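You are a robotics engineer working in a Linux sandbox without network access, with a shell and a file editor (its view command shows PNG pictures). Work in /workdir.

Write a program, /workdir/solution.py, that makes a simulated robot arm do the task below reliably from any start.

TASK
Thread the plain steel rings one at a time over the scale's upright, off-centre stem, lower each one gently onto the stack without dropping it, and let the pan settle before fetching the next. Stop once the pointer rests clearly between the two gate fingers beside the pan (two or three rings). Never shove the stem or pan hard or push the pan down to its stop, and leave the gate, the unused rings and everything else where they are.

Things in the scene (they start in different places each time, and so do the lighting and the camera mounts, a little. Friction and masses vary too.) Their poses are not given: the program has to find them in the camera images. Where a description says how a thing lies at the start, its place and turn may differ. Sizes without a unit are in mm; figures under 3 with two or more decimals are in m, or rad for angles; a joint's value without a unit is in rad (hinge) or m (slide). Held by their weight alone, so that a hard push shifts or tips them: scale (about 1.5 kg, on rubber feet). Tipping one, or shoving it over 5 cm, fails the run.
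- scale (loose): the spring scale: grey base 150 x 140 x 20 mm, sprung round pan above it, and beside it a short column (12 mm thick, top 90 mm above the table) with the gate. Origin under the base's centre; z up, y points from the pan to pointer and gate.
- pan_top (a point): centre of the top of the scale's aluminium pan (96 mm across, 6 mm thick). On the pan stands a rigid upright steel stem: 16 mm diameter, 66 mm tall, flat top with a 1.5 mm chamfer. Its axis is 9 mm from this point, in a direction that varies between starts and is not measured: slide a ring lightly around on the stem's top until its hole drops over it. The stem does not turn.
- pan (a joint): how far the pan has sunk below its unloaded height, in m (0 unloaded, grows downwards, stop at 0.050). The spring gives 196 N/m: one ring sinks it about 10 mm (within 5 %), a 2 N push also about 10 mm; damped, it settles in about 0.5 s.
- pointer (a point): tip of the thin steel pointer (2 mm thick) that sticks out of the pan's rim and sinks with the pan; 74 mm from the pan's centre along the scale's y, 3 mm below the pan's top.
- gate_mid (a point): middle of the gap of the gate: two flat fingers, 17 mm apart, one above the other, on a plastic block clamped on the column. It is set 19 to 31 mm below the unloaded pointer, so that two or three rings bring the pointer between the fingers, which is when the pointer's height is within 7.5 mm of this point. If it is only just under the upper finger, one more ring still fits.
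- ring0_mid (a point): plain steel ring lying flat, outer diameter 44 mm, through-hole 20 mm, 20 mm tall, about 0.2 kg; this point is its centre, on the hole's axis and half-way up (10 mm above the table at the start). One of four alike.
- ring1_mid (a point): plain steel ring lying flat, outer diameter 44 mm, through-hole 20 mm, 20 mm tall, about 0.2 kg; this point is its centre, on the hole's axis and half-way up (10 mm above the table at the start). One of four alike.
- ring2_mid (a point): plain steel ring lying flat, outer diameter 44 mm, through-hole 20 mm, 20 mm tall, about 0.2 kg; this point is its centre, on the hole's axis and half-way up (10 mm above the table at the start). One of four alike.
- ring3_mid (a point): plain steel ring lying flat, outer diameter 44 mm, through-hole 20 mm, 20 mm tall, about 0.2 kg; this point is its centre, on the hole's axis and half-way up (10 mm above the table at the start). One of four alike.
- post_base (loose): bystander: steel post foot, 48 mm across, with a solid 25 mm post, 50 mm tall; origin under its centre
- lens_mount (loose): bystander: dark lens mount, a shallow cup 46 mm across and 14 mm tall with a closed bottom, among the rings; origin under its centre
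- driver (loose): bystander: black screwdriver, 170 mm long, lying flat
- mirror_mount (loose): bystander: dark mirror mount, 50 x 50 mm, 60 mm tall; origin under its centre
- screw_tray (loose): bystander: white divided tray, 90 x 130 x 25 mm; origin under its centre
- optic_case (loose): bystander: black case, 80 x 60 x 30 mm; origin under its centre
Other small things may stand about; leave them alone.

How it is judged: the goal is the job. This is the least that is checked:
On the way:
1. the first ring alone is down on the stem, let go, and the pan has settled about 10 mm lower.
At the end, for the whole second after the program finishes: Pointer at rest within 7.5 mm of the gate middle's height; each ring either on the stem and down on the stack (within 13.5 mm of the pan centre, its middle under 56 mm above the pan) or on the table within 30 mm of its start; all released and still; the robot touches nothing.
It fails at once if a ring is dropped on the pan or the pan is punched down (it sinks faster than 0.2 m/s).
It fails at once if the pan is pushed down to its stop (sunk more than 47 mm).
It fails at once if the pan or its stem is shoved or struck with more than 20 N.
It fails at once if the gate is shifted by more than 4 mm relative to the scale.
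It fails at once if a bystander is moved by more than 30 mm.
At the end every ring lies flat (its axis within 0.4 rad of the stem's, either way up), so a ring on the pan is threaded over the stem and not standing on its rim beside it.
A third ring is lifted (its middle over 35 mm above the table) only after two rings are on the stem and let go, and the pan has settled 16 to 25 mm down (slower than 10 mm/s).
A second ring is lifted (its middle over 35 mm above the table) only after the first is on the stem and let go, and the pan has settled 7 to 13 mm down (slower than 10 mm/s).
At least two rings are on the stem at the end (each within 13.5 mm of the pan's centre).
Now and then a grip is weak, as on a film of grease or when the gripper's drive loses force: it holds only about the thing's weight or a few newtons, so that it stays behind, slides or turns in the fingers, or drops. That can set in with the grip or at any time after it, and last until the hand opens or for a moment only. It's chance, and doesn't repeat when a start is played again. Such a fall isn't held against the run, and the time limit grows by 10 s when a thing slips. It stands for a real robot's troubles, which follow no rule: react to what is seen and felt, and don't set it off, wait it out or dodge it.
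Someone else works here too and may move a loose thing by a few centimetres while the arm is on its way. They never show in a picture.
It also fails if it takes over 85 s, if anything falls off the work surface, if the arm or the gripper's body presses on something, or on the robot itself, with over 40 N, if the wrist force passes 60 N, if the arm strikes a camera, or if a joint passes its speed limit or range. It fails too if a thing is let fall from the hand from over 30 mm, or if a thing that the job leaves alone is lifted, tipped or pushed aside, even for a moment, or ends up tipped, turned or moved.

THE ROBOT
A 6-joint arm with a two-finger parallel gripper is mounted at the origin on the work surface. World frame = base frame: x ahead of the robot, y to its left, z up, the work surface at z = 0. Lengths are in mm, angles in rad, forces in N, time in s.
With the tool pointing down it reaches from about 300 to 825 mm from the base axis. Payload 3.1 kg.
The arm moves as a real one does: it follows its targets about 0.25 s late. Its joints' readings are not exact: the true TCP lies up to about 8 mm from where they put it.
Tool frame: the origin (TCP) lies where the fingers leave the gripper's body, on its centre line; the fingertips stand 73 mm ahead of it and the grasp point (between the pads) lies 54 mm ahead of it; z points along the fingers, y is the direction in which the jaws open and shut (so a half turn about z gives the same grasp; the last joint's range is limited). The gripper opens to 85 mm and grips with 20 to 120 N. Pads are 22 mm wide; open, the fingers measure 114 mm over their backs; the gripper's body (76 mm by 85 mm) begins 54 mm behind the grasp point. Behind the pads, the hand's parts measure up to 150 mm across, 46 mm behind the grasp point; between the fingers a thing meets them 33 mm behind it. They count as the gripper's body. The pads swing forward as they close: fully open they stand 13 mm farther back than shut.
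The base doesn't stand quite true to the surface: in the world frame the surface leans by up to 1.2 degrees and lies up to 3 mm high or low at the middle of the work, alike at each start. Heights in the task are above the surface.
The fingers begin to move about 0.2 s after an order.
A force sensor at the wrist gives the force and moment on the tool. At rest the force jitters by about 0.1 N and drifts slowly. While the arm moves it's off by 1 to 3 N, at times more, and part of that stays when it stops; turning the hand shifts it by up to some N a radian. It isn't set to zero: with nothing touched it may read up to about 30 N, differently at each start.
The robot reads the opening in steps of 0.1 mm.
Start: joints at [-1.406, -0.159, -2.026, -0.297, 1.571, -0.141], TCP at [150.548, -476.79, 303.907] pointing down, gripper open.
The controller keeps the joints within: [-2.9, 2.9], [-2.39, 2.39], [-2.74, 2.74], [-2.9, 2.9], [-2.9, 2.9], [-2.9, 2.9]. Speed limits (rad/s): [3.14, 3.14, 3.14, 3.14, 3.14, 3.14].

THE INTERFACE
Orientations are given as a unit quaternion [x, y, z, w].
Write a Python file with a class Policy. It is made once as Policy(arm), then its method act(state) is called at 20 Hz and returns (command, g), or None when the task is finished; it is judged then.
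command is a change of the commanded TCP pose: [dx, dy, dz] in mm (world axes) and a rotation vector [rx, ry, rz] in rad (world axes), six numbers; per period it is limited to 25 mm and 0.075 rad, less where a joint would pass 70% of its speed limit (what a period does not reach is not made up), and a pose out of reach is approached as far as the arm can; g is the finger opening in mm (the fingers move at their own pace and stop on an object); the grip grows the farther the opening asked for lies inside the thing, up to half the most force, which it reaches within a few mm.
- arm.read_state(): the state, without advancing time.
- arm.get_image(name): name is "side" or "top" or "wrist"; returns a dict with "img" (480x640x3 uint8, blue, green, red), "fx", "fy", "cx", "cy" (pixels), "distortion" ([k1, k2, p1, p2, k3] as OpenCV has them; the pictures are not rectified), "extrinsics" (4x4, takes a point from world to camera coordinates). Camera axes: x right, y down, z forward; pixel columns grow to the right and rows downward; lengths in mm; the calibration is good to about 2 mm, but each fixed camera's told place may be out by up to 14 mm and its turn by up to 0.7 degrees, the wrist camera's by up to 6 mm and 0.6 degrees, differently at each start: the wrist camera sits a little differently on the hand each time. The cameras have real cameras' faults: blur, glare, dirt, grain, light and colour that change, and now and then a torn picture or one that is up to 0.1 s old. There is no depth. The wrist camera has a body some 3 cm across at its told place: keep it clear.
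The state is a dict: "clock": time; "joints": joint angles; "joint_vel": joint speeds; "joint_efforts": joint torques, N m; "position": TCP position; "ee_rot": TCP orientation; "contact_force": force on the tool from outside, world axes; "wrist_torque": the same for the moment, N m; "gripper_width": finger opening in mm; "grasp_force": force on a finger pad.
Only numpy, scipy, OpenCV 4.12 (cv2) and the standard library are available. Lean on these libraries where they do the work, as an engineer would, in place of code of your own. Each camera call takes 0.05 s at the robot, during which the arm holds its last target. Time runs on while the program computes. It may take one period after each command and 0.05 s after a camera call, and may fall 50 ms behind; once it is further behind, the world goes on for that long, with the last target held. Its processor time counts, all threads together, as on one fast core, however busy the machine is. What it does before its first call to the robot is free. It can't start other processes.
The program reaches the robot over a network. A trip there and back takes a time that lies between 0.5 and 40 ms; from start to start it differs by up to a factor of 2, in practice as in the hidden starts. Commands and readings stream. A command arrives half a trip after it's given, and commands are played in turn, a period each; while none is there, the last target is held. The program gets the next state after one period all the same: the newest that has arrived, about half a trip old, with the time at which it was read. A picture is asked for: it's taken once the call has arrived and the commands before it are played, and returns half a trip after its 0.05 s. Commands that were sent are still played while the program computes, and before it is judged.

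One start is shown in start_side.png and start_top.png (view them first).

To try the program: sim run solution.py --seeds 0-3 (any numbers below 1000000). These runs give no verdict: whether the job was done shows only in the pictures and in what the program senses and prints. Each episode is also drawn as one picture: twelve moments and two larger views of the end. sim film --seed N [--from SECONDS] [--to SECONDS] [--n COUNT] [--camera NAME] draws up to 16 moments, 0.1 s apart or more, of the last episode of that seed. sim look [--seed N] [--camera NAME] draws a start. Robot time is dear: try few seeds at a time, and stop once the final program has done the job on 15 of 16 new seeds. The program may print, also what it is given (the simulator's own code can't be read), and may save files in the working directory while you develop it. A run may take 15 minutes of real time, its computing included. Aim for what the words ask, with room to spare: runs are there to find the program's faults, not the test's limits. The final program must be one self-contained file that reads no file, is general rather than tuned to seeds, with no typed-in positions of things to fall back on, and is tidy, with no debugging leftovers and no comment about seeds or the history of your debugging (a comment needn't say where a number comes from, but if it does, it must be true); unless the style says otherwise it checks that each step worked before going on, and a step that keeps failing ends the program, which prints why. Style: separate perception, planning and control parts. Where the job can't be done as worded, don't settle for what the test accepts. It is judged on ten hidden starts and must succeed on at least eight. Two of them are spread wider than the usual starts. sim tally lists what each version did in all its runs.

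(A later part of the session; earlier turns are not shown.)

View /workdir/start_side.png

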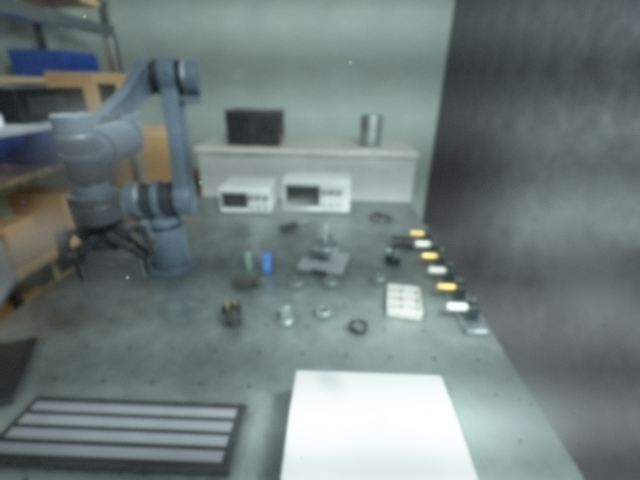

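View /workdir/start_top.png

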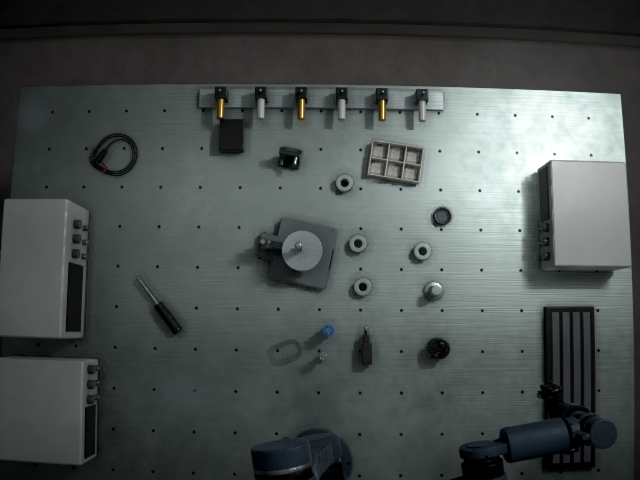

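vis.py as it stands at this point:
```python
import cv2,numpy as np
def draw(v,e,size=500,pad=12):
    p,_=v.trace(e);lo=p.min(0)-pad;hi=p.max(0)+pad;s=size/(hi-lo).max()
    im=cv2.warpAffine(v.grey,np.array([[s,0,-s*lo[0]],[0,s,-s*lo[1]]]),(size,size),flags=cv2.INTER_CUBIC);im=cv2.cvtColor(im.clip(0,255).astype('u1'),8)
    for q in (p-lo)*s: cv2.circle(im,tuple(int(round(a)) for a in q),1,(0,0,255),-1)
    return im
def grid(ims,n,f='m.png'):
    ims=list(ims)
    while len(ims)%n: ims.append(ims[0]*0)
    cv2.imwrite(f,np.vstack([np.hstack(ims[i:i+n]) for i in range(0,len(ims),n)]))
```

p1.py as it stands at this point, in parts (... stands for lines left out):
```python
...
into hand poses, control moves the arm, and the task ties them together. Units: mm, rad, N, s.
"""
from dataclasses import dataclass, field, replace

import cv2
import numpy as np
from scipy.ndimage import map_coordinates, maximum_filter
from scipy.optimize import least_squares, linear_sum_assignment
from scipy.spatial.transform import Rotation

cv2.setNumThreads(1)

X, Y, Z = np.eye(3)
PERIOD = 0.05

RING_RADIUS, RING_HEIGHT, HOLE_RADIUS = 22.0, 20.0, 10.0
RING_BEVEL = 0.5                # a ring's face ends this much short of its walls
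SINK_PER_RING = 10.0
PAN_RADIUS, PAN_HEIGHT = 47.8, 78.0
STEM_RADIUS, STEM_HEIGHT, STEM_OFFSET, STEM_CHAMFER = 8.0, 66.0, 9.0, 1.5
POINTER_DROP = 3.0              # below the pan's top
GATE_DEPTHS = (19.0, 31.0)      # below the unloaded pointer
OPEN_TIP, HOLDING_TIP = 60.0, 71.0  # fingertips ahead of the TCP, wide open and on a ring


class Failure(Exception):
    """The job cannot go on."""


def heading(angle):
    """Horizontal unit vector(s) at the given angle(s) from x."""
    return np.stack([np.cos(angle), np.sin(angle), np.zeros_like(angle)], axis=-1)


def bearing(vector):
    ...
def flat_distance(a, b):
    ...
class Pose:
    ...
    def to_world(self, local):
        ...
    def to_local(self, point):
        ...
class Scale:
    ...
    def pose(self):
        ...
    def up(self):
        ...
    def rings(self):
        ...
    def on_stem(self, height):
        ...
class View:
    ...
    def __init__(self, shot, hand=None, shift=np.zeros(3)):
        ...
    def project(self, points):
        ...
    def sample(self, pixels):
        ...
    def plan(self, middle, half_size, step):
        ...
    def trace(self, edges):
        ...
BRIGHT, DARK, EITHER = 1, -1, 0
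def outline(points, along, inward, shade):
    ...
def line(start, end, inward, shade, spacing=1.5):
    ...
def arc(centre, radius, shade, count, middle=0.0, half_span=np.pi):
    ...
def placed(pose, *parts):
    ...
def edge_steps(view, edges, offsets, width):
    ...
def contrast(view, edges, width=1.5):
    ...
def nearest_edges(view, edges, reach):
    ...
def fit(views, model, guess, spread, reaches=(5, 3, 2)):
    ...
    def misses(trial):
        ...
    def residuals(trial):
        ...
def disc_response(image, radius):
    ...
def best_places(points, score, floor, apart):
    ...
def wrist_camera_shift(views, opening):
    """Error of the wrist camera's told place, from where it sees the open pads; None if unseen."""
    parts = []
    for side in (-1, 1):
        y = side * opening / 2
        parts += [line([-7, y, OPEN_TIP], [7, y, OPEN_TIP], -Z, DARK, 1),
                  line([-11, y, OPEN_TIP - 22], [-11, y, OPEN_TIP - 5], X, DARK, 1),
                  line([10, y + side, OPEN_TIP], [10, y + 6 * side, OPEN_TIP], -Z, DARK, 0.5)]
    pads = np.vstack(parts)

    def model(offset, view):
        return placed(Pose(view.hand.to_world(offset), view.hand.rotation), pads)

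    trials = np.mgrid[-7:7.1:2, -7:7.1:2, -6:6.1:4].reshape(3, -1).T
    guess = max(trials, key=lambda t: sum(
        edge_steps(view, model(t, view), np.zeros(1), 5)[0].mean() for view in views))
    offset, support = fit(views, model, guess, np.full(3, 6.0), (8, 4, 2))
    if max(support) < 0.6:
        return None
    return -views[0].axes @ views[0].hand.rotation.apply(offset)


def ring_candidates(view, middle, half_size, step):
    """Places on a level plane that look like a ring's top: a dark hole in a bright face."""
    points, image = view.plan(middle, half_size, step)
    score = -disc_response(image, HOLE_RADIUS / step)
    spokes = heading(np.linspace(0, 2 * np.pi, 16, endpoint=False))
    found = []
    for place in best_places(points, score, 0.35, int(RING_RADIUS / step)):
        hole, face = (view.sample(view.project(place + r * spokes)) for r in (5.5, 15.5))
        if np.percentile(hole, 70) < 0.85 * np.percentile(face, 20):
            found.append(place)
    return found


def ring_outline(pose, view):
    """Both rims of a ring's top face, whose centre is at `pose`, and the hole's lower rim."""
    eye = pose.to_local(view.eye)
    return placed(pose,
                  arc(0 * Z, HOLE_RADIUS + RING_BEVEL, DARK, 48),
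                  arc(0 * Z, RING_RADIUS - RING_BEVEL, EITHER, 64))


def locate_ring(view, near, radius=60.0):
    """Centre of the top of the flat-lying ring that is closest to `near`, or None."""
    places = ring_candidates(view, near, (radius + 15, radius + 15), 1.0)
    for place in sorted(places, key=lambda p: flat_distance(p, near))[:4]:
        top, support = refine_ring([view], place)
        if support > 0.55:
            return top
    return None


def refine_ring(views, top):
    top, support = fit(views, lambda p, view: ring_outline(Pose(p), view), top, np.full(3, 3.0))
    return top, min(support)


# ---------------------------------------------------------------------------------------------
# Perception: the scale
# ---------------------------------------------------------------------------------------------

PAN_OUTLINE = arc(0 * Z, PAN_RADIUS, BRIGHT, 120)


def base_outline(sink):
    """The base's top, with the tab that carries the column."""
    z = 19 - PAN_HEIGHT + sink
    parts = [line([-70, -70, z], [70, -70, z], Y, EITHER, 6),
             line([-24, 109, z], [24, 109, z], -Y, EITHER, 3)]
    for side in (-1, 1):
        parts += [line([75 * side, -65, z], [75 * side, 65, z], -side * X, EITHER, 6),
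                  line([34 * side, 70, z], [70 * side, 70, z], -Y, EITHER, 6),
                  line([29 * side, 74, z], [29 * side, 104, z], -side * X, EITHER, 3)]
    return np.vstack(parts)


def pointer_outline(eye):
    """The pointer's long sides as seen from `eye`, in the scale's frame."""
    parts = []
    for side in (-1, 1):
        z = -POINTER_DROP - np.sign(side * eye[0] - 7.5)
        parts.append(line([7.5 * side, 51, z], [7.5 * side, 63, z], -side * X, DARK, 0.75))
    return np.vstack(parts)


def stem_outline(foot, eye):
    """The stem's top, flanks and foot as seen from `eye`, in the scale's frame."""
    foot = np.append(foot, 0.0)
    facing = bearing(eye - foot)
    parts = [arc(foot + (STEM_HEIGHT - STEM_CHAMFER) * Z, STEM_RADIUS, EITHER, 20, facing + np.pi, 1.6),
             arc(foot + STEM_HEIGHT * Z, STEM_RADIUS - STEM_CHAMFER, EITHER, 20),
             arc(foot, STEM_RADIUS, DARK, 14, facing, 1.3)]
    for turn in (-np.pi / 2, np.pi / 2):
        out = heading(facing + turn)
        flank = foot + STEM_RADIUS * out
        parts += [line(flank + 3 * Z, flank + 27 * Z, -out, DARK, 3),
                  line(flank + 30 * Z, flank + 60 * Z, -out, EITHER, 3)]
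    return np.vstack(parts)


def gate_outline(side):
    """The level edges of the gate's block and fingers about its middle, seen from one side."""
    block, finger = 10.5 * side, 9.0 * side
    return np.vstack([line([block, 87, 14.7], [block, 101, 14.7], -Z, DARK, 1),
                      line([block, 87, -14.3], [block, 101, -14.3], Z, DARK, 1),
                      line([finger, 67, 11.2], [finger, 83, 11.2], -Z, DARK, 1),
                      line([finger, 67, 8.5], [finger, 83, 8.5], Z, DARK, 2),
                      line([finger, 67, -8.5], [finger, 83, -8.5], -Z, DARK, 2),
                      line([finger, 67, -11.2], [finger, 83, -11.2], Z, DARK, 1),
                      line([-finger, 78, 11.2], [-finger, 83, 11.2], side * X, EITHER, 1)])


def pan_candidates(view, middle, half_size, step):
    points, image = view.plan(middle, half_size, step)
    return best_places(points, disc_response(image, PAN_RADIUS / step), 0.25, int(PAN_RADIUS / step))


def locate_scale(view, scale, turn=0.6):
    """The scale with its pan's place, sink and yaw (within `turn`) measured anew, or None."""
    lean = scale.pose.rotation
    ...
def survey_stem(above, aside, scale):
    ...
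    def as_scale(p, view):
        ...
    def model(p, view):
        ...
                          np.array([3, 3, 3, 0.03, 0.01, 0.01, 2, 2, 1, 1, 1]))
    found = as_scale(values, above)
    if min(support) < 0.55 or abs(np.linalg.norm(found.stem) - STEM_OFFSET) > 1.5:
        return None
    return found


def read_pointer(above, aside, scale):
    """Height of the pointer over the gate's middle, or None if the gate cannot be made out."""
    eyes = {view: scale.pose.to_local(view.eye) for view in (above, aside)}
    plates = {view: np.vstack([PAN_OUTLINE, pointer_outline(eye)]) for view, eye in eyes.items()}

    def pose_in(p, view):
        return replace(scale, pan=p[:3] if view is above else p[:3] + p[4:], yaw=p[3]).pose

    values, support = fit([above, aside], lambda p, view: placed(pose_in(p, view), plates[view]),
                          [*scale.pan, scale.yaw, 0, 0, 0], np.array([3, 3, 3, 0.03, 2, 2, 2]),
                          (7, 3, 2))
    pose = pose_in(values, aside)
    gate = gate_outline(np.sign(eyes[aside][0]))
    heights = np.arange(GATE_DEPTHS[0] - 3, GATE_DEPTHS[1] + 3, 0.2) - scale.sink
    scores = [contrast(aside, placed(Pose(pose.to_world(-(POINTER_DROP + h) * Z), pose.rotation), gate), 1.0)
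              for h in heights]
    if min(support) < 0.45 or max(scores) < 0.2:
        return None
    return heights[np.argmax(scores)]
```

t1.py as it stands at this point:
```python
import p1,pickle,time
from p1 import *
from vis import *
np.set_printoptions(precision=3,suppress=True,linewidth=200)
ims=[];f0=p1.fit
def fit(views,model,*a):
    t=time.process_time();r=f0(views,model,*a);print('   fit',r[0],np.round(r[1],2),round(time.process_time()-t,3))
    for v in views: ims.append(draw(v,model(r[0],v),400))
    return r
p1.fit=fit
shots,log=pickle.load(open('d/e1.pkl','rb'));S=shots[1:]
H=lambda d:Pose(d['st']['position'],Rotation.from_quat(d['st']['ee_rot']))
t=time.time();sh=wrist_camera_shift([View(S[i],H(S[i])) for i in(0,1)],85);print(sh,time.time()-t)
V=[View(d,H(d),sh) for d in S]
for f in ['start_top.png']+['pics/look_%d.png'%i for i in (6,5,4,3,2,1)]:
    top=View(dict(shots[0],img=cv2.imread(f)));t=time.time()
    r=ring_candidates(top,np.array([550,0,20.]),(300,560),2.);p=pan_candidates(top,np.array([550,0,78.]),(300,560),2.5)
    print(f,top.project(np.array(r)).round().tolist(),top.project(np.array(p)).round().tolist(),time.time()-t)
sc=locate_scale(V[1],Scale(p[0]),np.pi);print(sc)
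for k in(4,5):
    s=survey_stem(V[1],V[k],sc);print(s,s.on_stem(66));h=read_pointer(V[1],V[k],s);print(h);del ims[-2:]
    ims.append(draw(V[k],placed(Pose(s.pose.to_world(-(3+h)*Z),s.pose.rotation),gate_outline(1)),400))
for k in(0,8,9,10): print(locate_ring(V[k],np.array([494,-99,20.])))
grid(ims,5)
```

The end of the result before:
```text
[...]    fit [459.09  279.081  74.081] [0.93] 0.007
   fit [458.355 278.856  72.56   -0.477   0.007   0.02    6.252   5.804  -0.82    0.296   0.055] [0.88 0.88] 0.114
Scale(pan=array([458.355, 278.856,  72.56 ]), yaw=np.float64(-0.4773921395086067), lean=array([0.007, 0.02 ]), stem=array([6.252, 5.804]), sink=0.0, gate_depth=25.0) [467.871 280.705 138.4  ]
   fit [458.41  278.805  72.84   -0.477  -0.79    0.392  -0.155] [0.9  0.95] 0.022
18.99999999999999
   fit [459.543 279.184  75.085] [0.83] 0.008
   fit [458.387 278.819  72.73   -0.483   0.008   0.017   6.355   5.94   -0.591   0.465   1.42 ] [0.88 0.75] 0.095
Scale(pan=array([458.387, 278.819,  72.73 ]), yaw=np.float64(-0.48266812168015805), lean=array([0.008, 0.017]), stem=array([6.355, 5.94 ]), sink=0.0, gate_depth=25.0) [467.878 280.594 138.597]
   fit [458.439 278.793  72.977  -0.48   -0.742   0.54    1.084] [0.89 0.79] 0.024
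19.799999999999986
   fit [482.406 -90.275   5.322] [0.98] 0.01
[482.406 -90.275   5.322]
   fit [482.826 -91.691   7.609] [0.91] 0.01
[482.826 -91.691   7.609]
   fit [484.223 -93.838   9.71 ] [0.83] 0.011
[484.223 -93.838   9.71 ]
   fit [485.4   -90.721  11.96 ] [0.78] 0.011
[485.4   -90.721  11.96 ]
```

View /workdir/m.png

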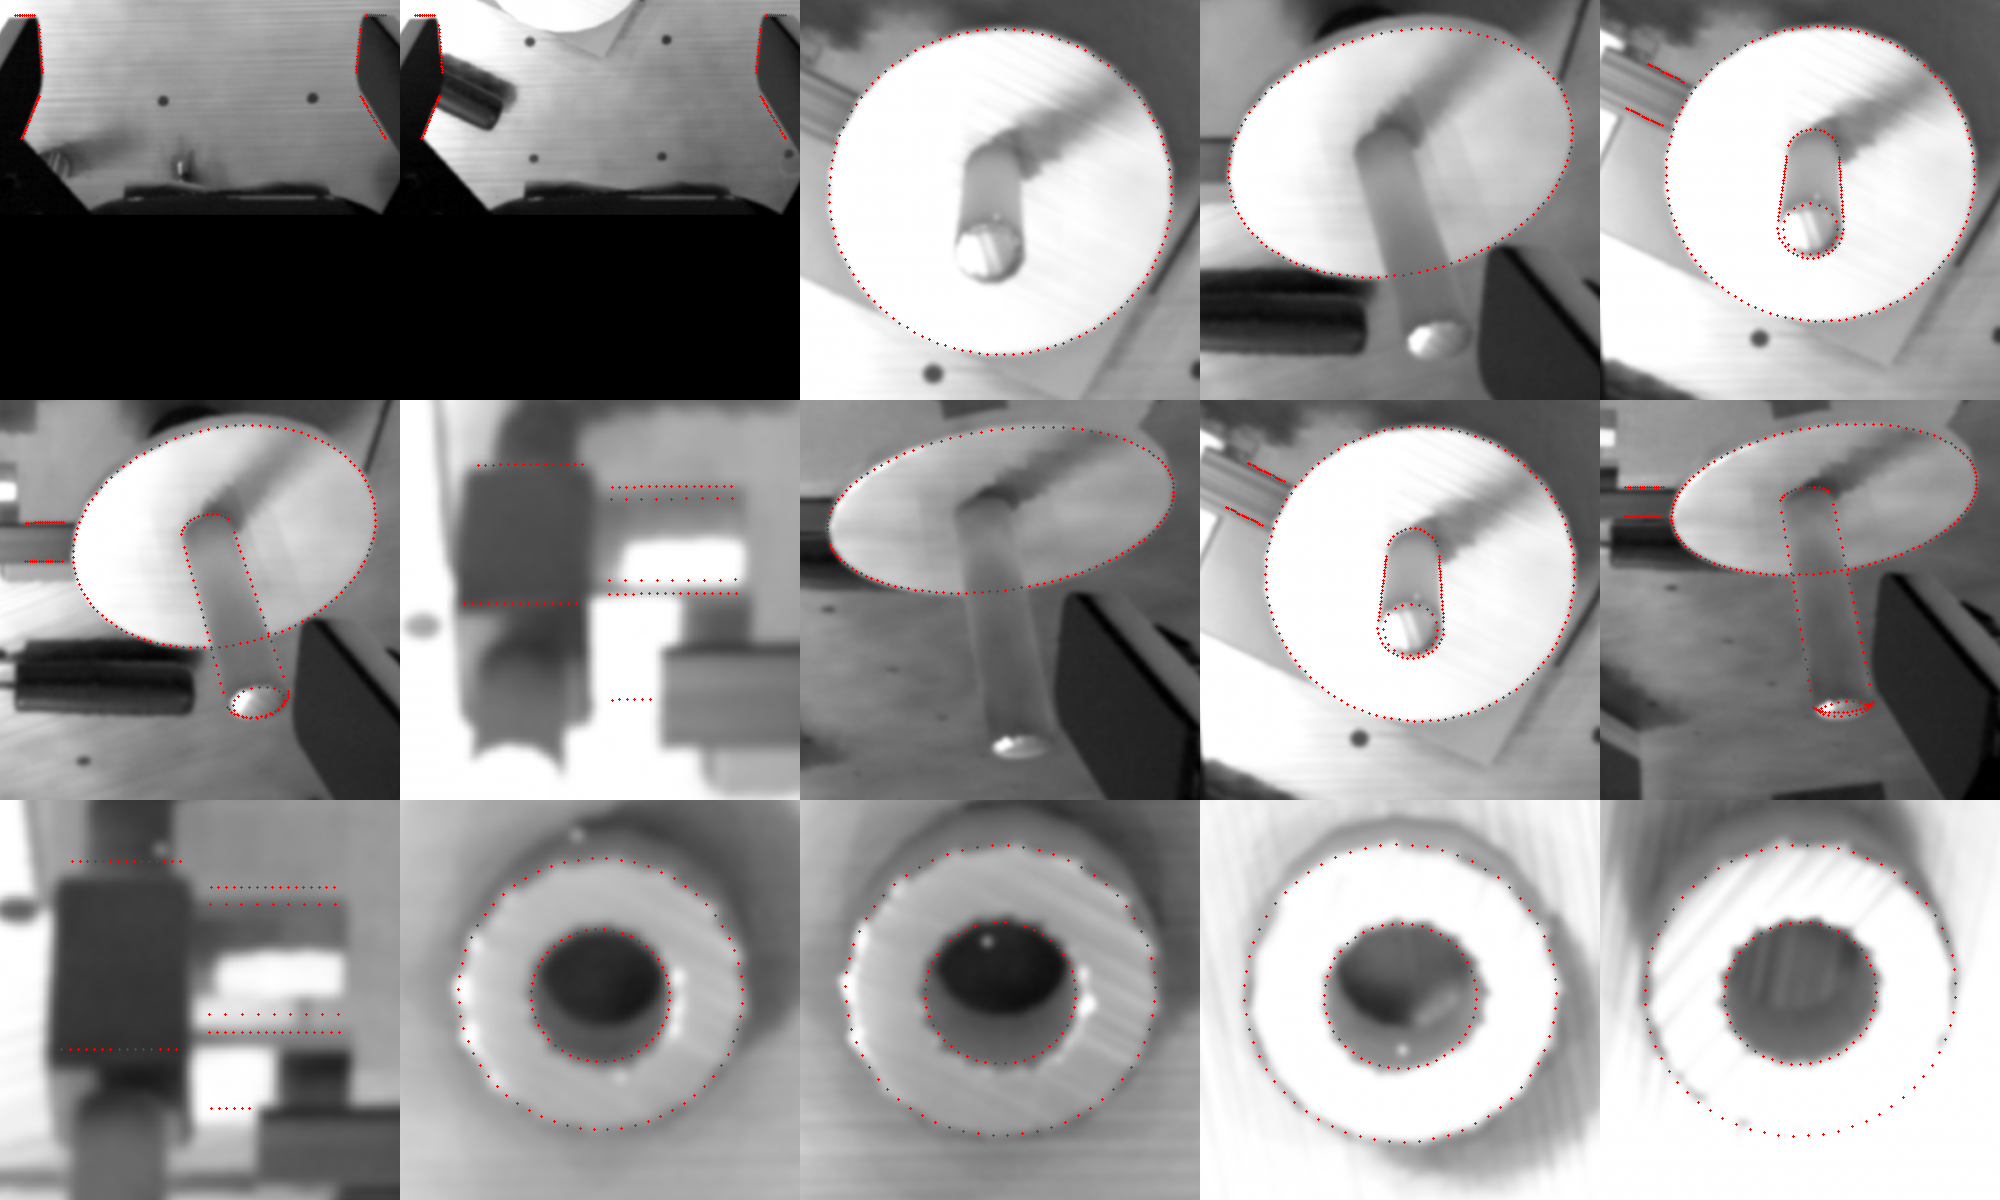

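```bash
cd /workdir; python3 - <<'E'
s=open('p1.py').read()
s=s.replace('''                  line([-11, y, OPEN_TIP - 22], [-11, y, OPEN_TIP - 5], X, DARK, 1),
''','')
s=s.replace("import least_squares, linear_sum_assignment","import least_squares")
a=s.index('def ring_candidates');b=s.index('# ------',a)
s=s[:a]+'''def ring_candidates(view, middle, half_size, step):
    """Places on a level plane that look like a ring's top, a dark hole in a bright face; best first."""
    points, image = view.plan(middle, half_size, step)
    score = -disc_response(image, HOLE_FACE_RADIUS / step)
    spokes = heading(np.linspace(0, 2 * np.pi, 16, endpoint=False))
    found = []
    for place in best_places(points, score, 0.45, int(2 * RING_RADIUS / step)):
        hole, face = (view.sample(view.project(place + r * spokes)) for r in (6.5, 15.5))
        if np.percentile(hole, 70) < 0.9 * np.percentile(face, 20):
            found.append(place)
    return found


def rings_from_above(view):
    """Rough places of the rings' tops in a picture of the top camera."""
    spokes = heading(np.linspace(0, 2 * np.pi, 16, endpoint=False))
    found = []
    for place in ring_candidates(view, WORK_MIDDLE + RING_HEIGHT * Z, WORK_HALF_SIZE, 2.0):
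        hole, face = (view.sample(view.project(place + r * spokes)) for r in (5, 15.5))
        if hole.max() < 0.9 * face.min() and face.min() > 0.6 * face.max():
            found.append(place)
    return found[:RING_COUNT]


RING_OUTLINE = np.vstack([arc(0 * Z, HOLE_FACE_RADIUS, DARK, 48), arc(0 * Z, RING_FACE_RADIUS, EITHER, 64)])


def refine_ring(views, top, height_spread):
    """Centre of a flat-lying ring's top, fitted to the views; None if they do not bear it out."""
    top, support = fit(views, lambda p, _: placed(Pose(p), RING_OUTLINE), top,
                       np.array([5.0, 5.0, height_spread]))
    return top if min(support) > 0.5 else None


def locate_ring(view, near, radius, known=()):
    """Top of the ring closest to `near` and at its height, leaving out the `known` ones; or None."""
    places = ring_candidates(view, near, (radius, radius), 1.0)
    for place in sorted(places, key=lambda p: flat_distance(p, near)):
        if all(flat_distance(place, other) > RING_RADIUS for other in known):
            top = refine_ring([view], place, 0.05)
            if top is not None:
                return top
    return None


def triangulate_ring(views, tops):
    """A ring's top from its places in two views, each found at a guessed height; or None."""
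    rays = [top - view.eye for view, top in zip(views, tops)]
    lengths = np.linalg.lstsq(np.column_stack([rays[0], -rays[1]]), views[1].eye - views[0].eye, rcond=None)[0]
    ends = [view.eye + length * ray for view, length, ray in zip(views, lengths, rays)]
    if np.linalg.norm(ends[0] - ends[1]) > 2:
        return None
    return refine_ring(views, np.mean(ends, axis=0), 1.0)


def locate_held_ring(view, expected):
    """Pose of the gripped ring's top, given the pose it should have; None if it is not near that."""
    hand = view.hand.rotation
    outside = placed(expected, RING_OUTLINE)[:, :3]
    visible = RING_OUTLINE[np.abs(view.hand.to_local(outside)[:, 1]) < 0.85 * RING_RADIUS]

    def as_pose(p):
        return Pose(expected.position + hand.apply(p[:3]),
                    Rotation.from_rotvec(p[3] * hand.apply(Y)) * expected.rotation)

    def model(p, _):
        return placed(as_pose(p), visible)

    firm, (firm_support,) = fit([view], model, np.zeros(4), np.array([2, 2, 0.05, 0.001]), (8, 4, 3))
    slips = np.mgrid[-4:5:4, 0:1, -3:13:1.5, -0.3:0.4:0.3].reshape(4, -1).T + firm[1] * np.eye(4)[1]
    guess = max(slips, key=lambda p: contrast(view, model(p, view), 4))
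    slid, (slid_support,) = fit([view], model, guess, np.array([3, 2, 3, 0.2]), (8, 4, 3))
    if slid_support > max(firm_support + 0.25, 0.5):
        return as_pose(slid)
    return as_pose(firm) if firm_support > 0.35 else None


def clutter(view, ring, yaws):
    """For each hand yaw, how much lies where the open fingers would stand about the ring, 0 to 1."""
    points, image = view.plan(ring, (85, 85), 1.0)
    image = cv2.GaussianBlur(image, (0, 0), 1.0)
    seen = cv2.erode(np.isfinite(image).astype(np.uint8), np.ones((15, 15)))
    smooth = cv2.medianBlur(np.nan_to_num(image).astype(np.uint8), 13).astype(float)
    busy = seen * np.clip(40 * np.hypot(*np.gradient(np.log(smooth + 20))) - 0.5, 0, 1)
    offsets = points - ring
    costs = []
    for yaw in yaws:
        along, across = np.abs(offsets @ heading(yaw + np.pi / 2)), np.abs(offsets @ heading(yaw))
        weight = (along > 30) * np.clip((85 - along) / 30, 0, 1) * np.clip((34 - across) / 16, 0, 1)
        costs.append(np.sum(busy * weight) / weight.sum())
    return np.array(costs)


'''+s[b:]
s=s.replace("RING_BEVEL = 0.5                # a ring's face ends this much short of its walls\n","RING_FACE_RADIUS, HOLE_FACE_RADIUS = 21.0, 10.6  # where the bevelled face is seen to end\nRING_COUNT = 4\n")
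s=s.replace("\n\nclass Failure","WORK_MIDDLE, WORK_HALF_SIZE = 540 * X, (300, 560)  # the surface in reach ahead of the robot\n\n\nclass Failure")
s+='''

def top_ring_is_seated(view, scale):
    """Whether the top of the stack shows a ring about the stem."""
    top = scale.on_stem(scale.rings * RING_HEIGHT)
    rim = arc(0 * Z, RING_FACE_RADIUS, EITHER, 64)
    found, (support,) = fit([view], lambda p, _: placed(Pose(p), rim), top, np.array([2, 2, 0.5]), (6, 3, 2))
    return support > 0.4 and flat_distance(found, top) < 4
'''
open('p1.py','w').write(s)
E
cat > p2.py <<'E'


# ---------------------------------------------------------------------------------------------
# Planning
# ---------------------------------------------------------------------------------------------

SHOULDER_HEIGHT, ARM_SPAN, WRIST_LINK, TOOL_LINK = 234.0, 694.0, 208.0, 160.0
FULL_OPENING, PASS_OPENING, GRIP_OPENING = 85.0, 62.0, 37.0
GRIP_DEPTH = 15.0       # how far the fingertips reach down a ring's side
SIGHTING_GAP = 22.0     # a carried ring's height over the stem's top
HOVER_GAP = 5.0
TRIAL_DEPTH = 8.0       # a ring is lowered this far before the pan shows whether it went on


def pointing_down(yaw):
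    """Hand rotation with the fingers down and the camera's side facing `yaw`."""
    return Rotation.from_euler("xz", [np.pi, yaw])


def within_reach(pose):
    fingers = pose.rotation.apply(Z)
    wrist = pose.position - TOOL_LINK * fingers
    link = np.cross(fingers, heading(bearing(wrist) - np.pi / 2))
    forearm_end = wrist + WRIST_LINK * link / np.linalg.norm(link)
    return np.linalg.norm(forearm_end - SHOULDER_HEIGHT * Z) < ARM_SPAN - 30


def grasp_yaws(ring):
    return bearing(ring) + np.radians(np.arange(-75, 91, 15))


def best_yaw(yaws, crowding, preferred):
    """The grasp yaw with the most room and least turning, and its cost."""
    costs = crowding + 0.02 * np.abs(yaws - preferred)
    return yaws[np.argmin(costs)], costs.min()


def fetch_cost(ring, scale):
    """Near rings are preferred, unless they lie close beside the scale."""
    distance = flat_distance(ring, scale.pan)
    return 2e-4 * distance + 4e-3 * max(0.0, 160 - distance)


def search_offsets():
    """Short steps over the stem's top, on widening circles about the aim."""
    return [radius * heading(angle) for radius, count in ((2.2, 6), (4.4, 10))
            for angle in np.linspace(0, 2 * np.pi, count, endpoint=False)]


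def needs_another_ring(pointer_height):
    """Whether one more ring would bring the pointer closer to the gate's middle."""
    return pointer_height > SINK_PER_RING / 2


class Planner:
    """Hand poses for looking, gripping and threading."""

    def __init__(self, eye):
        self.eye = eye  # the wrist camera's place in the tool frame

    def look_at(self, point, rotation, distance, slant):
        """Pose that shows `point` on the ray that slants from the fingers' direction towards them."""
        ray = np.array([-np.sin(slant), 0, np.cos(slant)])
        return Pose(point - rotation.apply(self.eye + distance * ray), rotation)

    def above_scale(self, scale):
        return self.look_at(scale.pan + scale.sink * Z, pointing_down(bearing(scale.pan)), 265, 0.17)

    def beside_gate(self, scale):
        """A view across the gate from the far side, as low as the arm can reach."""
        yaw = scale.yaw if heading(scale.yaw) @ scale.pan > 0 else scale.yaw + np.pi
        point = scale.pose.to_world([0, 30, scale.sink - 10])
        for tilt in np.arange(0.55, 0.1, -0.05):
            pose = self.look_at(point, pointing_down(yaw) * Rotation.from_rotvec(-tilt * Y), 270, 0.33)
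            if within_reach(pose):
                break
        return pose

    def above_ring(self, ring, yaw):
        return self.look_at(ring, pointing_down(yaw), 290, 0.11)

    def ring_stereo(self, ring, yaw):
        """Two poses at one height: the camera over the ring, then the fingers over it."""
        over = ring + 115 * Z
        return [Pose(over - self.eye[0] * heading(yaw), pointing_down(yaw)), Pose(over, pointing_down(yaw))]

    @staticmethod
    def grasp(ring, yaw):
        return Pose(ring + (HOLDING_TIP - GRIP_DEPTH) * Z, pointing_down(yaw))

    @staticmethod
    def sighting(scale):
        """Pose from which the whole pan is seen past the carried ring."""
        yaw = bearing(scale.pan)
        height = STEM_HEIGHT + SIGHTING_GAP + RING_HEIGHT + HOLDING_TIP - GRIP_DEPTH
        return Pose(scale.pan + height * Z - 48 * heading(yaw), pointing_down(yaw))

    @staticmethod
    def ring_on_stem(scale, height, underside, rotation):
        """Pose that puts the ring's `underside` (tool frame) on the stem's axis, `height` above the pan."""
        return Pose(scale.on_stem(height) - rotation.apply(underside), rotation)

    @staticmethod
    def route(start, goal):
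        """Waypoints that cross at the height of the higher end."""
        corner = goal.position.copy() if start.position[2] > goal.position[2] else start.position.copy()
        corner[2] = max(start.position[2], goal.position[2])
        return [corner]


# ---------------------------------------------------------------------------------------------
# Control: generators that yield one command per period
# ---------------------------------------------------------------------------------------------

class Controller:
    """Moves the hand and keeps track of the pose that has been commanded."""

    def __init__(self, state):
        self.state = state
        self.target = self.pose
        self.opening = FULL_OPENING

    @property
    def pose(self):
        return Pose(np.array(self.state["position"], float), Rotation.from_quat(self.state["ee_rot"]))

    @property
    def force(self):
        return np.array(self.state["contact_force"], float)

    def is_empty(self):
        """Whether the closed fingers have no ring between them."""
        return self.state["gripper_width"] < GRIP_OPENING + 2

    def step(self, pose):
        turn = pose.rotation * self.target.rotation.inv()
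        command = np.concatenate([pose.position - self.target.position, turn.as_rotvec()])
        self.target = pose
        return command, self.opening

    def hold(self, seconds):
        """Stand still; returns the mean force."""
        forces = []
        for _ in range(round(seconds / PERIOD)):
            yield self.step(self.target)
            forces.append(self.force)
        return np.mean(forces, axis=0)

    def settle(self, joint_speed=0.012):
        """Wait until the arm has caught up with its target."""
        yield from self.hold(0.15)
        for _ in range(25):
            if np.abs(self.state["joint_vel"]).max() < joint_speed:
                break
            yield self.step(self.target)

    def rest(self):
        """Come to rest, and count further moves from where the hand really is."""
        yield from self.settle()
        self.target = self.pose

    def move(self, goal, via=(), speed=450.0, acceleration=1800.0, stop=None):
        """Move smoothly to `goal`, rounding the corners `via`. Returns False if `stop()` cut it short."""
        start = self.target
        legs = np.diff([start.position, *via, goal.position], axis=0)
        lengths = np.linalg.norm(legs, axis=1)
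        durations = np.maximum(np.pi / 2 * lengths / speed, np.pi * np.sqrt(lengths / 2 / acceleration))
        durations = np.maximum(durations, PERIOD)
        overlaps = 0.5 * np.minimum(durations[:-1], durations[1:])
        begins = np.append(0, np.cumsum(durations[:-1] - overlaps))
        total = begins[-1] + durations[-1]
        turn = (goal.rotation * start.rotation.inv()).as_rotvec()
        count = int(np.ceil(max(total, 1.2 * np.linalg.norm(turn)) / PERIOD))

        def eased(share):
            return 0.5 - 0.5 * np.cos(np.pi * np.clip(share, 0, 1))

        for share in np.arange(1, count + 1) / count:
            position = start.position + eased((share * total - begins) / durations) @ legs
            yield self.step(Pose(position, Rotation.from_rotvec(eased(share) * turn) * start.rotation))
            if stop is not None and stop():
                return False
        return True

    def descend(self, goal, speed):
        """Move down to `goal`, backing off at a touch. Returns whether the way was free."""
        start, tare = self.target, self.force
        if (yield from self.move(goal, speed=speed, acceleration=500, stop=lambda: self.force[2] - tare[2] > 9)):
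            yield from self.settle(0.03)
            return True
        yield self.step(Pose(self.pose.position + 3 * Z, self.target.rotation))
        yield from self.move(start)
        return False

    def slide_down(self, goal, tare, speed=45.0):
        """Lower a threaded ring, giving way to side forces. Returns False if it jams or slips away."""
        start = self.target.position
        span = goal.position - start
        count = int(np.ceil(np.pi / 2 * np.linalg.norm(span) / speed / PERIOD))
        give, load = np.zeros(3), np.zeros(3)
        for share in np.minimum(np.arange(1, count + 6) / count, 1):
            load += 0.4 * (self.force - tare - load)
            side = load * [1, 1, 0]
            size = np.linalg.norm(side)
            if size > 1.5:
                give += side / size * min(0.04 * (size - 1.5), 0.25)
            if load[2] > 5 or size > 12 or self.is_empty():
                yield self.step(Pose(self.pose.position, goal.rotation))
                return False
            yield self.step(Pose(start + give + span * (0.5 - 0.5 * np.cos(np.pi * share)), goal.rotation))
        return True

    def grip(self):
        """Close on a ring. Returns whether one is held."""
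        self.opening = GRIP_OPENING
        yield from self.hold(0.65)
        return abs(self.state["gripper_width"] - 2 * RING_RADIUS) < 3

    def release(self):
        self.opening = PASS_OPENING
        for _ in range(30):
            yield self.step(self.target)
            if self.state["gripper_width"] > PASS_OPENING - 5:
                return
        raise Failure("the gripper does not open")


# ---------------------------------------------------------------------------------------------
# The task
# ---------------------------------------------------------------------------------------------

class Task:
    """The steps of the job, each checked before the next."""

    def __init__(self, arm, control):
        self.arm = arm
        self.control = control
        self.camera_shift = np.zeros(3)
        self.first_view = self.wrist_view()
        self.plan = Planner(self.first_view.hand.to_local(self.first_view.eye))
        self.home = control.pose
        self.overview = None            # the top camera's picture of the untouched scene
        self.top_error = np.zeros(3)    # true place less the place that the top camera gives
        self.scale = None
        self.spare_rings = []

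    def run(self):
        yield from self.find_things()
        yield from self.survey_scale()
        yield from self.add_ring()
        yield from self.add_ring()
        height = yield from self.check_pointer()
        if needs_another_ring(height):
            yield from self.add_ring()
            height = yield from self.check_pointer()
        if abs(height) > 7.5:
            raise Failure(f"the pointer rests {height:+.1f} mm from the gate's middle")
        print(f"Done: {self.scale.rings} rings, pointer {height:+.1f} mm from the gate's middle.")

    # Looking

    def wrist_view(self):
        return View(self.arm.get_image("wrist"), self.control.pose, self.camera_shift)

    def look(self, measure, tries=3):
        """Take wrist pictures until `measure` finds what it looks for: (finding or None, view)."""
        for _ in range(tries):
            view = self.wrist_view()
            finding = measure(view)
            yield from self.control.hold(PERIOD)
            if finding is not None:
                break
        return finding, view

    def go(self, goal):
        yield from self.control.move(goal, self.plan.route(self.control.target, goal))
        yield from self.control.rest()

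    def find_things(self):
        for _ in range(5):
            self.overview = View(self.arm.get_image("top"))
            pans = pan_candidates(self.overview, WORK_MIDDLE + PAN_HEIGHT * Z, WORK_HALF_SIZE, 2.5)
            rings = [ring for ring in rings_from_above(self.overview)
                     if pans and flat_distance(ring, pans[0]) > 85]
            if len(rings) >= 3:
                self.scale, self.spare_rings = Scale(pans[0]), rings
                return
            yield from self.control.hold(0.2)
        raise Failure("the top camera does not show the scale and enough rings")

    # The scale

    def survey_scale(self):
        """Calibrate the wrist camera, then measure the unloaded scale, its stem and its gate."""
        rough = self.scale.pan
        yield from self.go(self.plan.above_scale(self.scale))
        shift, _ = yield from self.look(lambda view: wrist_camera_shift([self.first_view, view], FULL_OPENING))
        if shift is None:
            raise Failure("the wrist camera does not show the fingers")
        self.camera_shift = shift
        for _ in range(3):
            above = yield from self.view_scale(turn=np.pi)
            self.scale = replace(self.scale, sink=0.0)
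            yield from self.go(self.plan.beside_gate(self.scale))
            scale, aside = yield from self.look(lambda view: survey_stem(above, view, self.scale), tries=2)
            depth = None if scale is None else read_pointer(above, aside, scale)
            if depth is not None:
                self.scale = replace(scale, gate_depth=depth)
                self.top_error = scale.pan - rough
                return
        raise Failure("the stem and the gate cannot be made out")

    def view_scale(self, turn=0.6):
        """Measure the scale from above once its pan is still. Returns the view."""
        self.control.opening = FULL_OPENING
        last = None
        for _ in range(8):
            goal = self.plan.above_scale(self.scale)
            if np.linalg.norm(goal.position - self.control.target.position) > 25:
                yield from self.go(goal)
            scale, view = yield from self.look(lambda view: locate_scale(view, self.scale, turn))
            if scale is None:
                raise Failure("the wrist camera does not show the pan")
            self.scale = scale
            if last is not None and np.linalg.norm(scale.pan - last.pan) < 0.8:
                return view
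            last = scale
        raise Failure("the pan does not settle")

    def check_pointer(self):
        """The pointer's height over the gate's middle, as seen and as the pan's sink implies."""
        for _ in range(2):
            above = yield from self.view_scale()
            implied = self.scale.gate_depth - self.scale.sink
            yield from self.go(self.plan.beside_gate(self.scale))
            seen, _ = yield from self.look(lambda view: read_pointer(above, view, self.scale))
            if seen is not None and abs(seen - implied) < 3:
                return (2 * seen + implied) / 3
        print("The side view of the pointer is unclear; going by the pan's sink.")
        return implied

    # Fetching a ring

    def add_ring(self):
        """Put one more ring on the stack, staying with the same ring if it slips."""
        wanted = self.scale.rings + 1
        ring, yaw = self.choose_ring()
        for _ in range(5):
            ring, yaw, held = yield from self.pick_up(ring, yaw)
            if held is None:
                continue
            ring = yield from self.deliver(ring, yaw, held)
            if ring is None:
                if self.scale.rings != wanted:
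                    raise Failure(f"the pan has sunk {self.scale.sink:.0f} mm under {wanted} ring(s)")
                return
        raise Failure(f"ring {wanted} could not be put on the stem")

    def choose_ring(self):
        options = []
        for ring in self.spare_rings:
            yaws = grasp_yaws(ring)
            yaw, cost = best_yaw(yaws, clutter(self.overview, ring, yaws), bearing(self.scale.pan))
            options.append((cost + fetch_cost(ring + self.top_error, self.scale), len(options), yaw))
        _, index, yaw = min(options)
        return self.spare_rings.pop(index) + self.top_error, yaw

    def find_ring(self, near, yaw):
        """Find the ring that should lie about `near`: (its top, the view that shows it)."""
        spares = [ring + self.top_error for ring in self.spare_rings]
        self.control.opening = FULL_OPENING
        for last_try in (False, True):
            goal = self.plan.above_ring(near, yaw)
            yield from self.control.move(goal, self.plan.route(self.control.target, goal))
            yield from self.control.settle(0.06)
            ring, view = yield from self.look(lambda view: locate_ring(view, near, 130, spares))
            if ring is not None:
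                return ring, view
            if last_try:
                break
            yield from self.go(self.home)
            seen = [ring + self.top_error for ring in rings_from_above(View(self.arm.get_image("top")))]
            strays = [ring for ring in seen
                      if all(flat_distance(ring, other) > 30 for other in spares + [self.scale.pan])]
            if not strays:
                break
            near = strays[0]
        raise Failure("the ring is not to be seen lying flat")

    def pick_up(self, near, yaw):
        """Grip the ring about `near`: (its top, the yaw used, its pose in the hand or None)."""
        ring, view = yield from self.find_ring(near, yaw)
        yaws = grasp_yaws(ring)
        yaw, _ = best_yaw(yaws, clutter(view, ring, yaws), yaw)
        self.control.opening = PASS_OPENING
        views, tops = [], []
        for pose in self.plan.ring_stereo(ring, yaw):
            yield from self.control.move(pose)
            yield from self.control.rest()
            top, view = yield from self.look(lambda view: locate_ring(view, ring, 35))
            if top is None:
                return ring, yaw, None
            views.append(view)
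            tops.append(top)
        top = triangulate_ring(views, tops)
        if top is None or not (yield from self.control.descend(self.plan.grasp(top, yaw), 90)):
            return tops[-1], yaw, None
        if not (yield from self.control.grip()):
            yield from self.let_go()
            return top, yaw, None
        hand = self.control.pose
        return top, yaw, Pose(hand.to_local(top) * [1, 0, 1], hand.rotation.inv())

    def let_go(self):
        """Open the fingers and draw them straight up, clear of ring and stem."""
        yield from self.control.release()
        here = self.control.target
        yield from self.control.move(Pose(here.position + 70 * Z, here.rotation))

    def put_back(self, place, yaw):
        """Set a ring that sits badly in the fingers down where it came from."""
        grasp = self.plan.grasp(place, yaw)
        yield from self.go(Pose(grasp.position + 30 * Z, grasp.rotation))
        tare = self.control.force
        yield from self.control.move(grasp, speed=25, stop=lambda: self.control.force[2] - tare[2] > 4)
        yield self.control.step(self.control.pose)
        yield from self.let_go()

    # Threading a ring

    def deliver(self, source, yaw, held):
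        """Carry the gripped ring over and thread it. Returns None, or where to look for it again."""
        control = self.control
        goal = self.plan.sighting(self.scale)
        yield from control.move(goal, self.plan.route(control.target, goal), acceleration=1200,
                                stop=control.is_empty)
        if control.is_empty():
            return np.append(control.pose.position[:2], source[2])
        for _ in range(2):
            if (yield from self.thread(held)) or control.is_empty():
                break
        else:
            yield from self.put_back(source, yaw)
            return source
        below = np.append(control.pose.position[:2], source[2])
        before = self.scale.rings
        yield from self.let_go()
        view = yield from self.view_scale()
        if self.scale.rings == before:
            return below
        if not top_ring_is_seated(view, self.scale):
            raise Failure("a ring lies on the pan but not about the stem")
        return None

    def thread(self, held):
        """Put the ring over the stem and lower it until the spring carries it. Returns whether it did."""
        control = self.control
        yield from control.rest()
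        scale, view = yield from self.look(lambda view: locate_scale(view, self.scale))
        hand = view.hand
        expected = Pose(hand.to_world(held.position), hand.rotation * held.rotation)
        ring, _ = yield from self.look(lambda view: locate_held_ring(view, expected), tries=2)
        if scale is None or ring is None or control.is_empty():
            return False
        self.scale = scale
        underside = hand.to_local(ring.to_world(-RING_HEIGHT * Z))
        upright, _ = Rotation.align_vectors(Z, ring.rotation.apply(Z))

        def pose_at(height, offset=0.0):
            pose = self.plan.ring_on_stem(scale, height, underside, upright * hand.rotation)
            return Pose(pose.position + offset, pose.rotation)

        yield from self.go(pose_at(STEM_HEIGHT + HOVER_GAP))
        free, _ = yield from self.look(lambda view: track_pan(view, scale))
        tare = yield from control.hold(0.1)
        if free is not None and flat_distance(free, scale.pan) < 3:
            for offset in [np.zeros(3)] + search_offsets():
                yield from control.move(pose_at(STEM_HEIGHT - TRIAL_DEPTH, offset), speed=30, acceleration=200)
                yield from control.settle()
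                pan, _ = yield from self.look(lambda view: track_pan(view, scale))
                if pan is None or control.is_empty():
                    break
                if free[2] - pan[2] < 0.35 * TRIAL_DEPTH:
                    seat = pose_at(scale.rings * RING_HEIGHT - SINK_PER_RING, offset)
                    if (yield from control.slide_down(seat, tare)):
                        return True
                    break
        if not control.is_empty():
            yield from control.move(pose_at(STEM_HEIGHT + SIGHTING_GAP), speed=60)
            yield from control.move(self.plan.sighting(scale))
        return False


class Policy:
    def __init__(self, arm):
        self.arm = arm
        self.control = None
        self.steps = None

    def act(self, state):
        if self.control is None:
            self.control = Controller(state)
            self.steps = Task(self.arm, self.control).run()
        self.control.state = state
        try:
            return next(self.steps, None)
        except Failure as failure:
            print(f"Stopped: {failure}.")
            return None
E
cat >> p1.py <<'E'


def track_pan(view, scale):
    """Centre of a partly hidden pan that may be pressed a little below its known place; or None."""
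    lean = scale.pose.rotation

    def model(p, _):
        return placed(Pose(p, lean), PAN_OUTLINE)

    guess = max((scale.pan - depth * scale.up for depth in range(-2, 14)),
                key=lambda p: contrast(view, model(p, view), 2.5))
    pan, (support,) = fit([view], model, guess, np.full(3, 2.0), (4, 2))
    return pan if support > 0.25 else None
E
cat > tail.py <<'E'

import pickle as _pk
np.set_printoptions(precision=2,suppress=True,linewidth=220)
_REC=dict(shots=[],log=[],calls=[]);_T=[0]
_vi=View.__init__
def _vinit(s,shot,hand=None,shift=np.zeros(3)):
    _vi(s,shot,hand,shift);s.id=len(_REC['shots']);_REC['shots'].append((shot,_enc(hand),shift,_T[0]))
View.__init__=_vinit
def _enc(a):
    if isinstance(a,View): return ('V',a.id)
    if isinstance(a,Pose): return ('P',a.position,a.rotation.as_quat())
    if isinstance(a,Scale): return ('S',dict(a.__dict__))
    if isinstance(a,(list,tuple)): return [_enc(b) for b in a]
    return a
def _wrap(n):
    f=globals()[n]
    def g(*a):
        r=f(*a);_REC['calls'].append((_T[0],n,_enc(a),_enc(r)));return r
    globals()[n]=g
for _n in 'wrist_camera_shift rings_from_above locate_ring triangulate_ring locate_held_ring clutter locate_scale survey_stem read_pointer top_ring_is_seated track_pan locate_standing_ring'.split():
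    if _n in globals(): _wrap(_n)
_P=Policy
class Policy(_P):
    def act(s,st):
        _T[0]=st['clock']
        try: r=_P.act(s,st)
        except Exception:
            import traceback;print(traceback.format_exc());r=None
        _REC['log'].append((st,s.control.target.position,s.control.opening))
        k=len(_REC['log'])
        if k==1: s.name='r%05d'%(int(abs(np.sum(st['contact_force']))*1e6)%100000);print('REC',s.name)
        if r is None or k%40==0:
            done=getattr(s,'done',None)
            with open('d/%s.pkl'%s.name,'ab' if done else 'wb') as f: _pk.dump({n:v[(done or {}).get(n,0):] for n,v in _REC.items()},f)
            s.done={n:len(v) for n,v in _REC.items()}
        return r
E
cat > rep.py <<'E'
import sys,pickle,solution as S,numpy as np,cv2
from solution import *
from vis import *
np.set_printoptions(precision=2,suppress=True,linewidth=220)
def load(n):
    R=dict(shots=[],log=[],calls=[]);f=open('d/%s.pkl'%n,'rb')
    while True:
        try:c=pickle.load(f)
        except Exception:break
        for k in c:R[k]+=c[k]
    return R
def dec(R,a):
    if isinstance(a,tuple):
        if a[0]=='V': s=R['shots'][a[1]];v=View(s[0],dec(R,s[1]),s[2]);v.id=a[1];return v
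        if a[0]=='P': return Pose(a[1],Rotation.from_quat(a[2]))
        return Scale(**a[1])
    if isinstance(a,list): return [dec(R,b) for b in a]
    return a
fits=[];f0=S.fit
def fit_(views,model,*a):
    r=f0(views,model,*a);fits.append((views,[model(r[0],v) for v in views],r));return r
S.fit=fit_
def show(r,a):
    if isinstance(r,Scale): return f'pan {r.pan} yaw {r.yaw:.2f} lean {np.degrees(r.lean)} stem {r.stem} {np.hypot(*r.stem):.2f} sink {r.sink:.1f}'
    if isinstance(r,Pose): return f'held {a[0].hand.to_local(r.position)} exp {a[0].hand.to_local(a[1].position)} fits {[f[2][0] for f in fits]}'
    return str(np.round(r,2).tolist() if r is not None else r)
if __name__=='__main__':
    want=sys.argv[2].split(',') if len(sys.argv)>2 else [];ims=[];only=len(sys.argv)>3
    for nm in sys.argv[1].split(','):
      R=load(nm);print(nm)
      for t,n,a,r in R['calls']:
        if only and n not in want or n=='clutter' and n not in want: continue
        a=dec(R,a);fits.clear();r=getattr(S,n)(*a);v=a[0][-1] if isinstance(a[0],list) else a[0]
        print(f'{t:5.1f} #{v.id} {n}',show(r,a),[np.round(f[2][1],2).tolist() for f in fits])
        if n in want and fits:
            if n=='read_pointer' and r is not None:
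                p=fits[-1][2][0];po=replace(a[2],pan=p[:3]+p[4:7],yaw=p[3]).pose;e=po.to_local(a[1].eye)
                ims.append(draw(a[1],np.vstack([placed(po,pointer_outline(e)),placed(Pose(po.to_world(-(3+r)*Z),po.rotation),gate_outline(np.sign(e[0])))]),330))
            else:
                for v,e in zip(*fits[0 if n=='locate_held_ring' else -1][:2]): ims.append(draw(v,e,330,25))
    if ims: grid(ims,6)
E
cat > lg.py <<'E'
from rep import *
R=load(sys.argv[1]);a,b,k=map(float,sys.argv[2:5])
for st,p,g in R['log'][::int(k)]:
    if a<=st['clock']<=b: print('%.2f'%st['clock'],st['position'],p-st['position'],st['contact_force']-R['log'][0][0]['contact_force'],g,'%.1f %.1f %.3f'%(st['gripper_width'],st['grasp_force'],np.abs(st['joint_vel']).max()))
E
cat p1.py p2.py > solution.py; cat solution.py tail.py > dbg.py
python3 - <<'E'
from solution import *
import pickle
shots,log=pickle.load(open('d/e1.pkl','rb'))
for f in ['start_top.png']+['pics/look_%d.png'%i for i in (6,5,4,3,2,1)]:
    top=View(dict(shots[0],img=cv2.imread(f)));print(top.project(np.array(rings_from_above(top))).round().tolist())
P=Planner(np.array([68.6,-5,-69.7]))
for r in(400,500,600,650,700,750):
    p=P.beside_gate(Scale(np.array([r,100,78.])));print(r,p.position,p.rotation.apply(Z),within_reach(p))
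print(np.cross(-Z,heading(-np.pi/2)))
E
```

```text
[[345.0, 182.0], [422.0, 250.0], [363.0, 286.0], [358.0, 243.0]]
[[342.0, 209.0], [396.0, 309.0], [320.0, 291.0], [443.0, 210.0]]
[[468.0, 326.0], [431.0, 257.0], [394.0, 290.0], [305.0, 238.0]]
[[304.0, 262.0], [377.0, 204.0], [475.0, 232.0], [413.0, 220.0]]
[[291.0, 275.0], [403.0, 191.0], [386.0, 285.0], [459.0, 235.0]]
[[442.0, 239.0], [308.0, 259.0], [375.0, 272.0], [483.0, 244.0]]
[[472.0, 282.0], [354.0, 266.0], [344.0, 191.0], [387.0, 232.0]]
400 [513.18501523 125.         216.46619365] [-5.22687229e-01 -1.04404143e-16 -8.52524522e-01] True
500 [613.18501523 125.         216.46619365] [-5.22687229e-01 -1.04404143e-16 -8.52524522e-01] True
600 [705.62334641 125.         221.9375426 ] [-4.79425539e-01 -1.07472868e-16 -8.77582562e-01] True
650 [739.7275588  125.         231.71323563] [-3.89418342e-01 -1.12797440e-16 -9.21060994e-01] True
700 [764.25501484 125.         243.28363129] [-2.47403959e-01 -1.18657550e-16 -9.68912422e-01] True
750 [796.43484362 125.         248.82274091] [-1.49438132e-01 -1.21089534e-16 -9.88771078e-01] True
[-1.000000e+00 -6.123234e-17  0.000000e+00]
```

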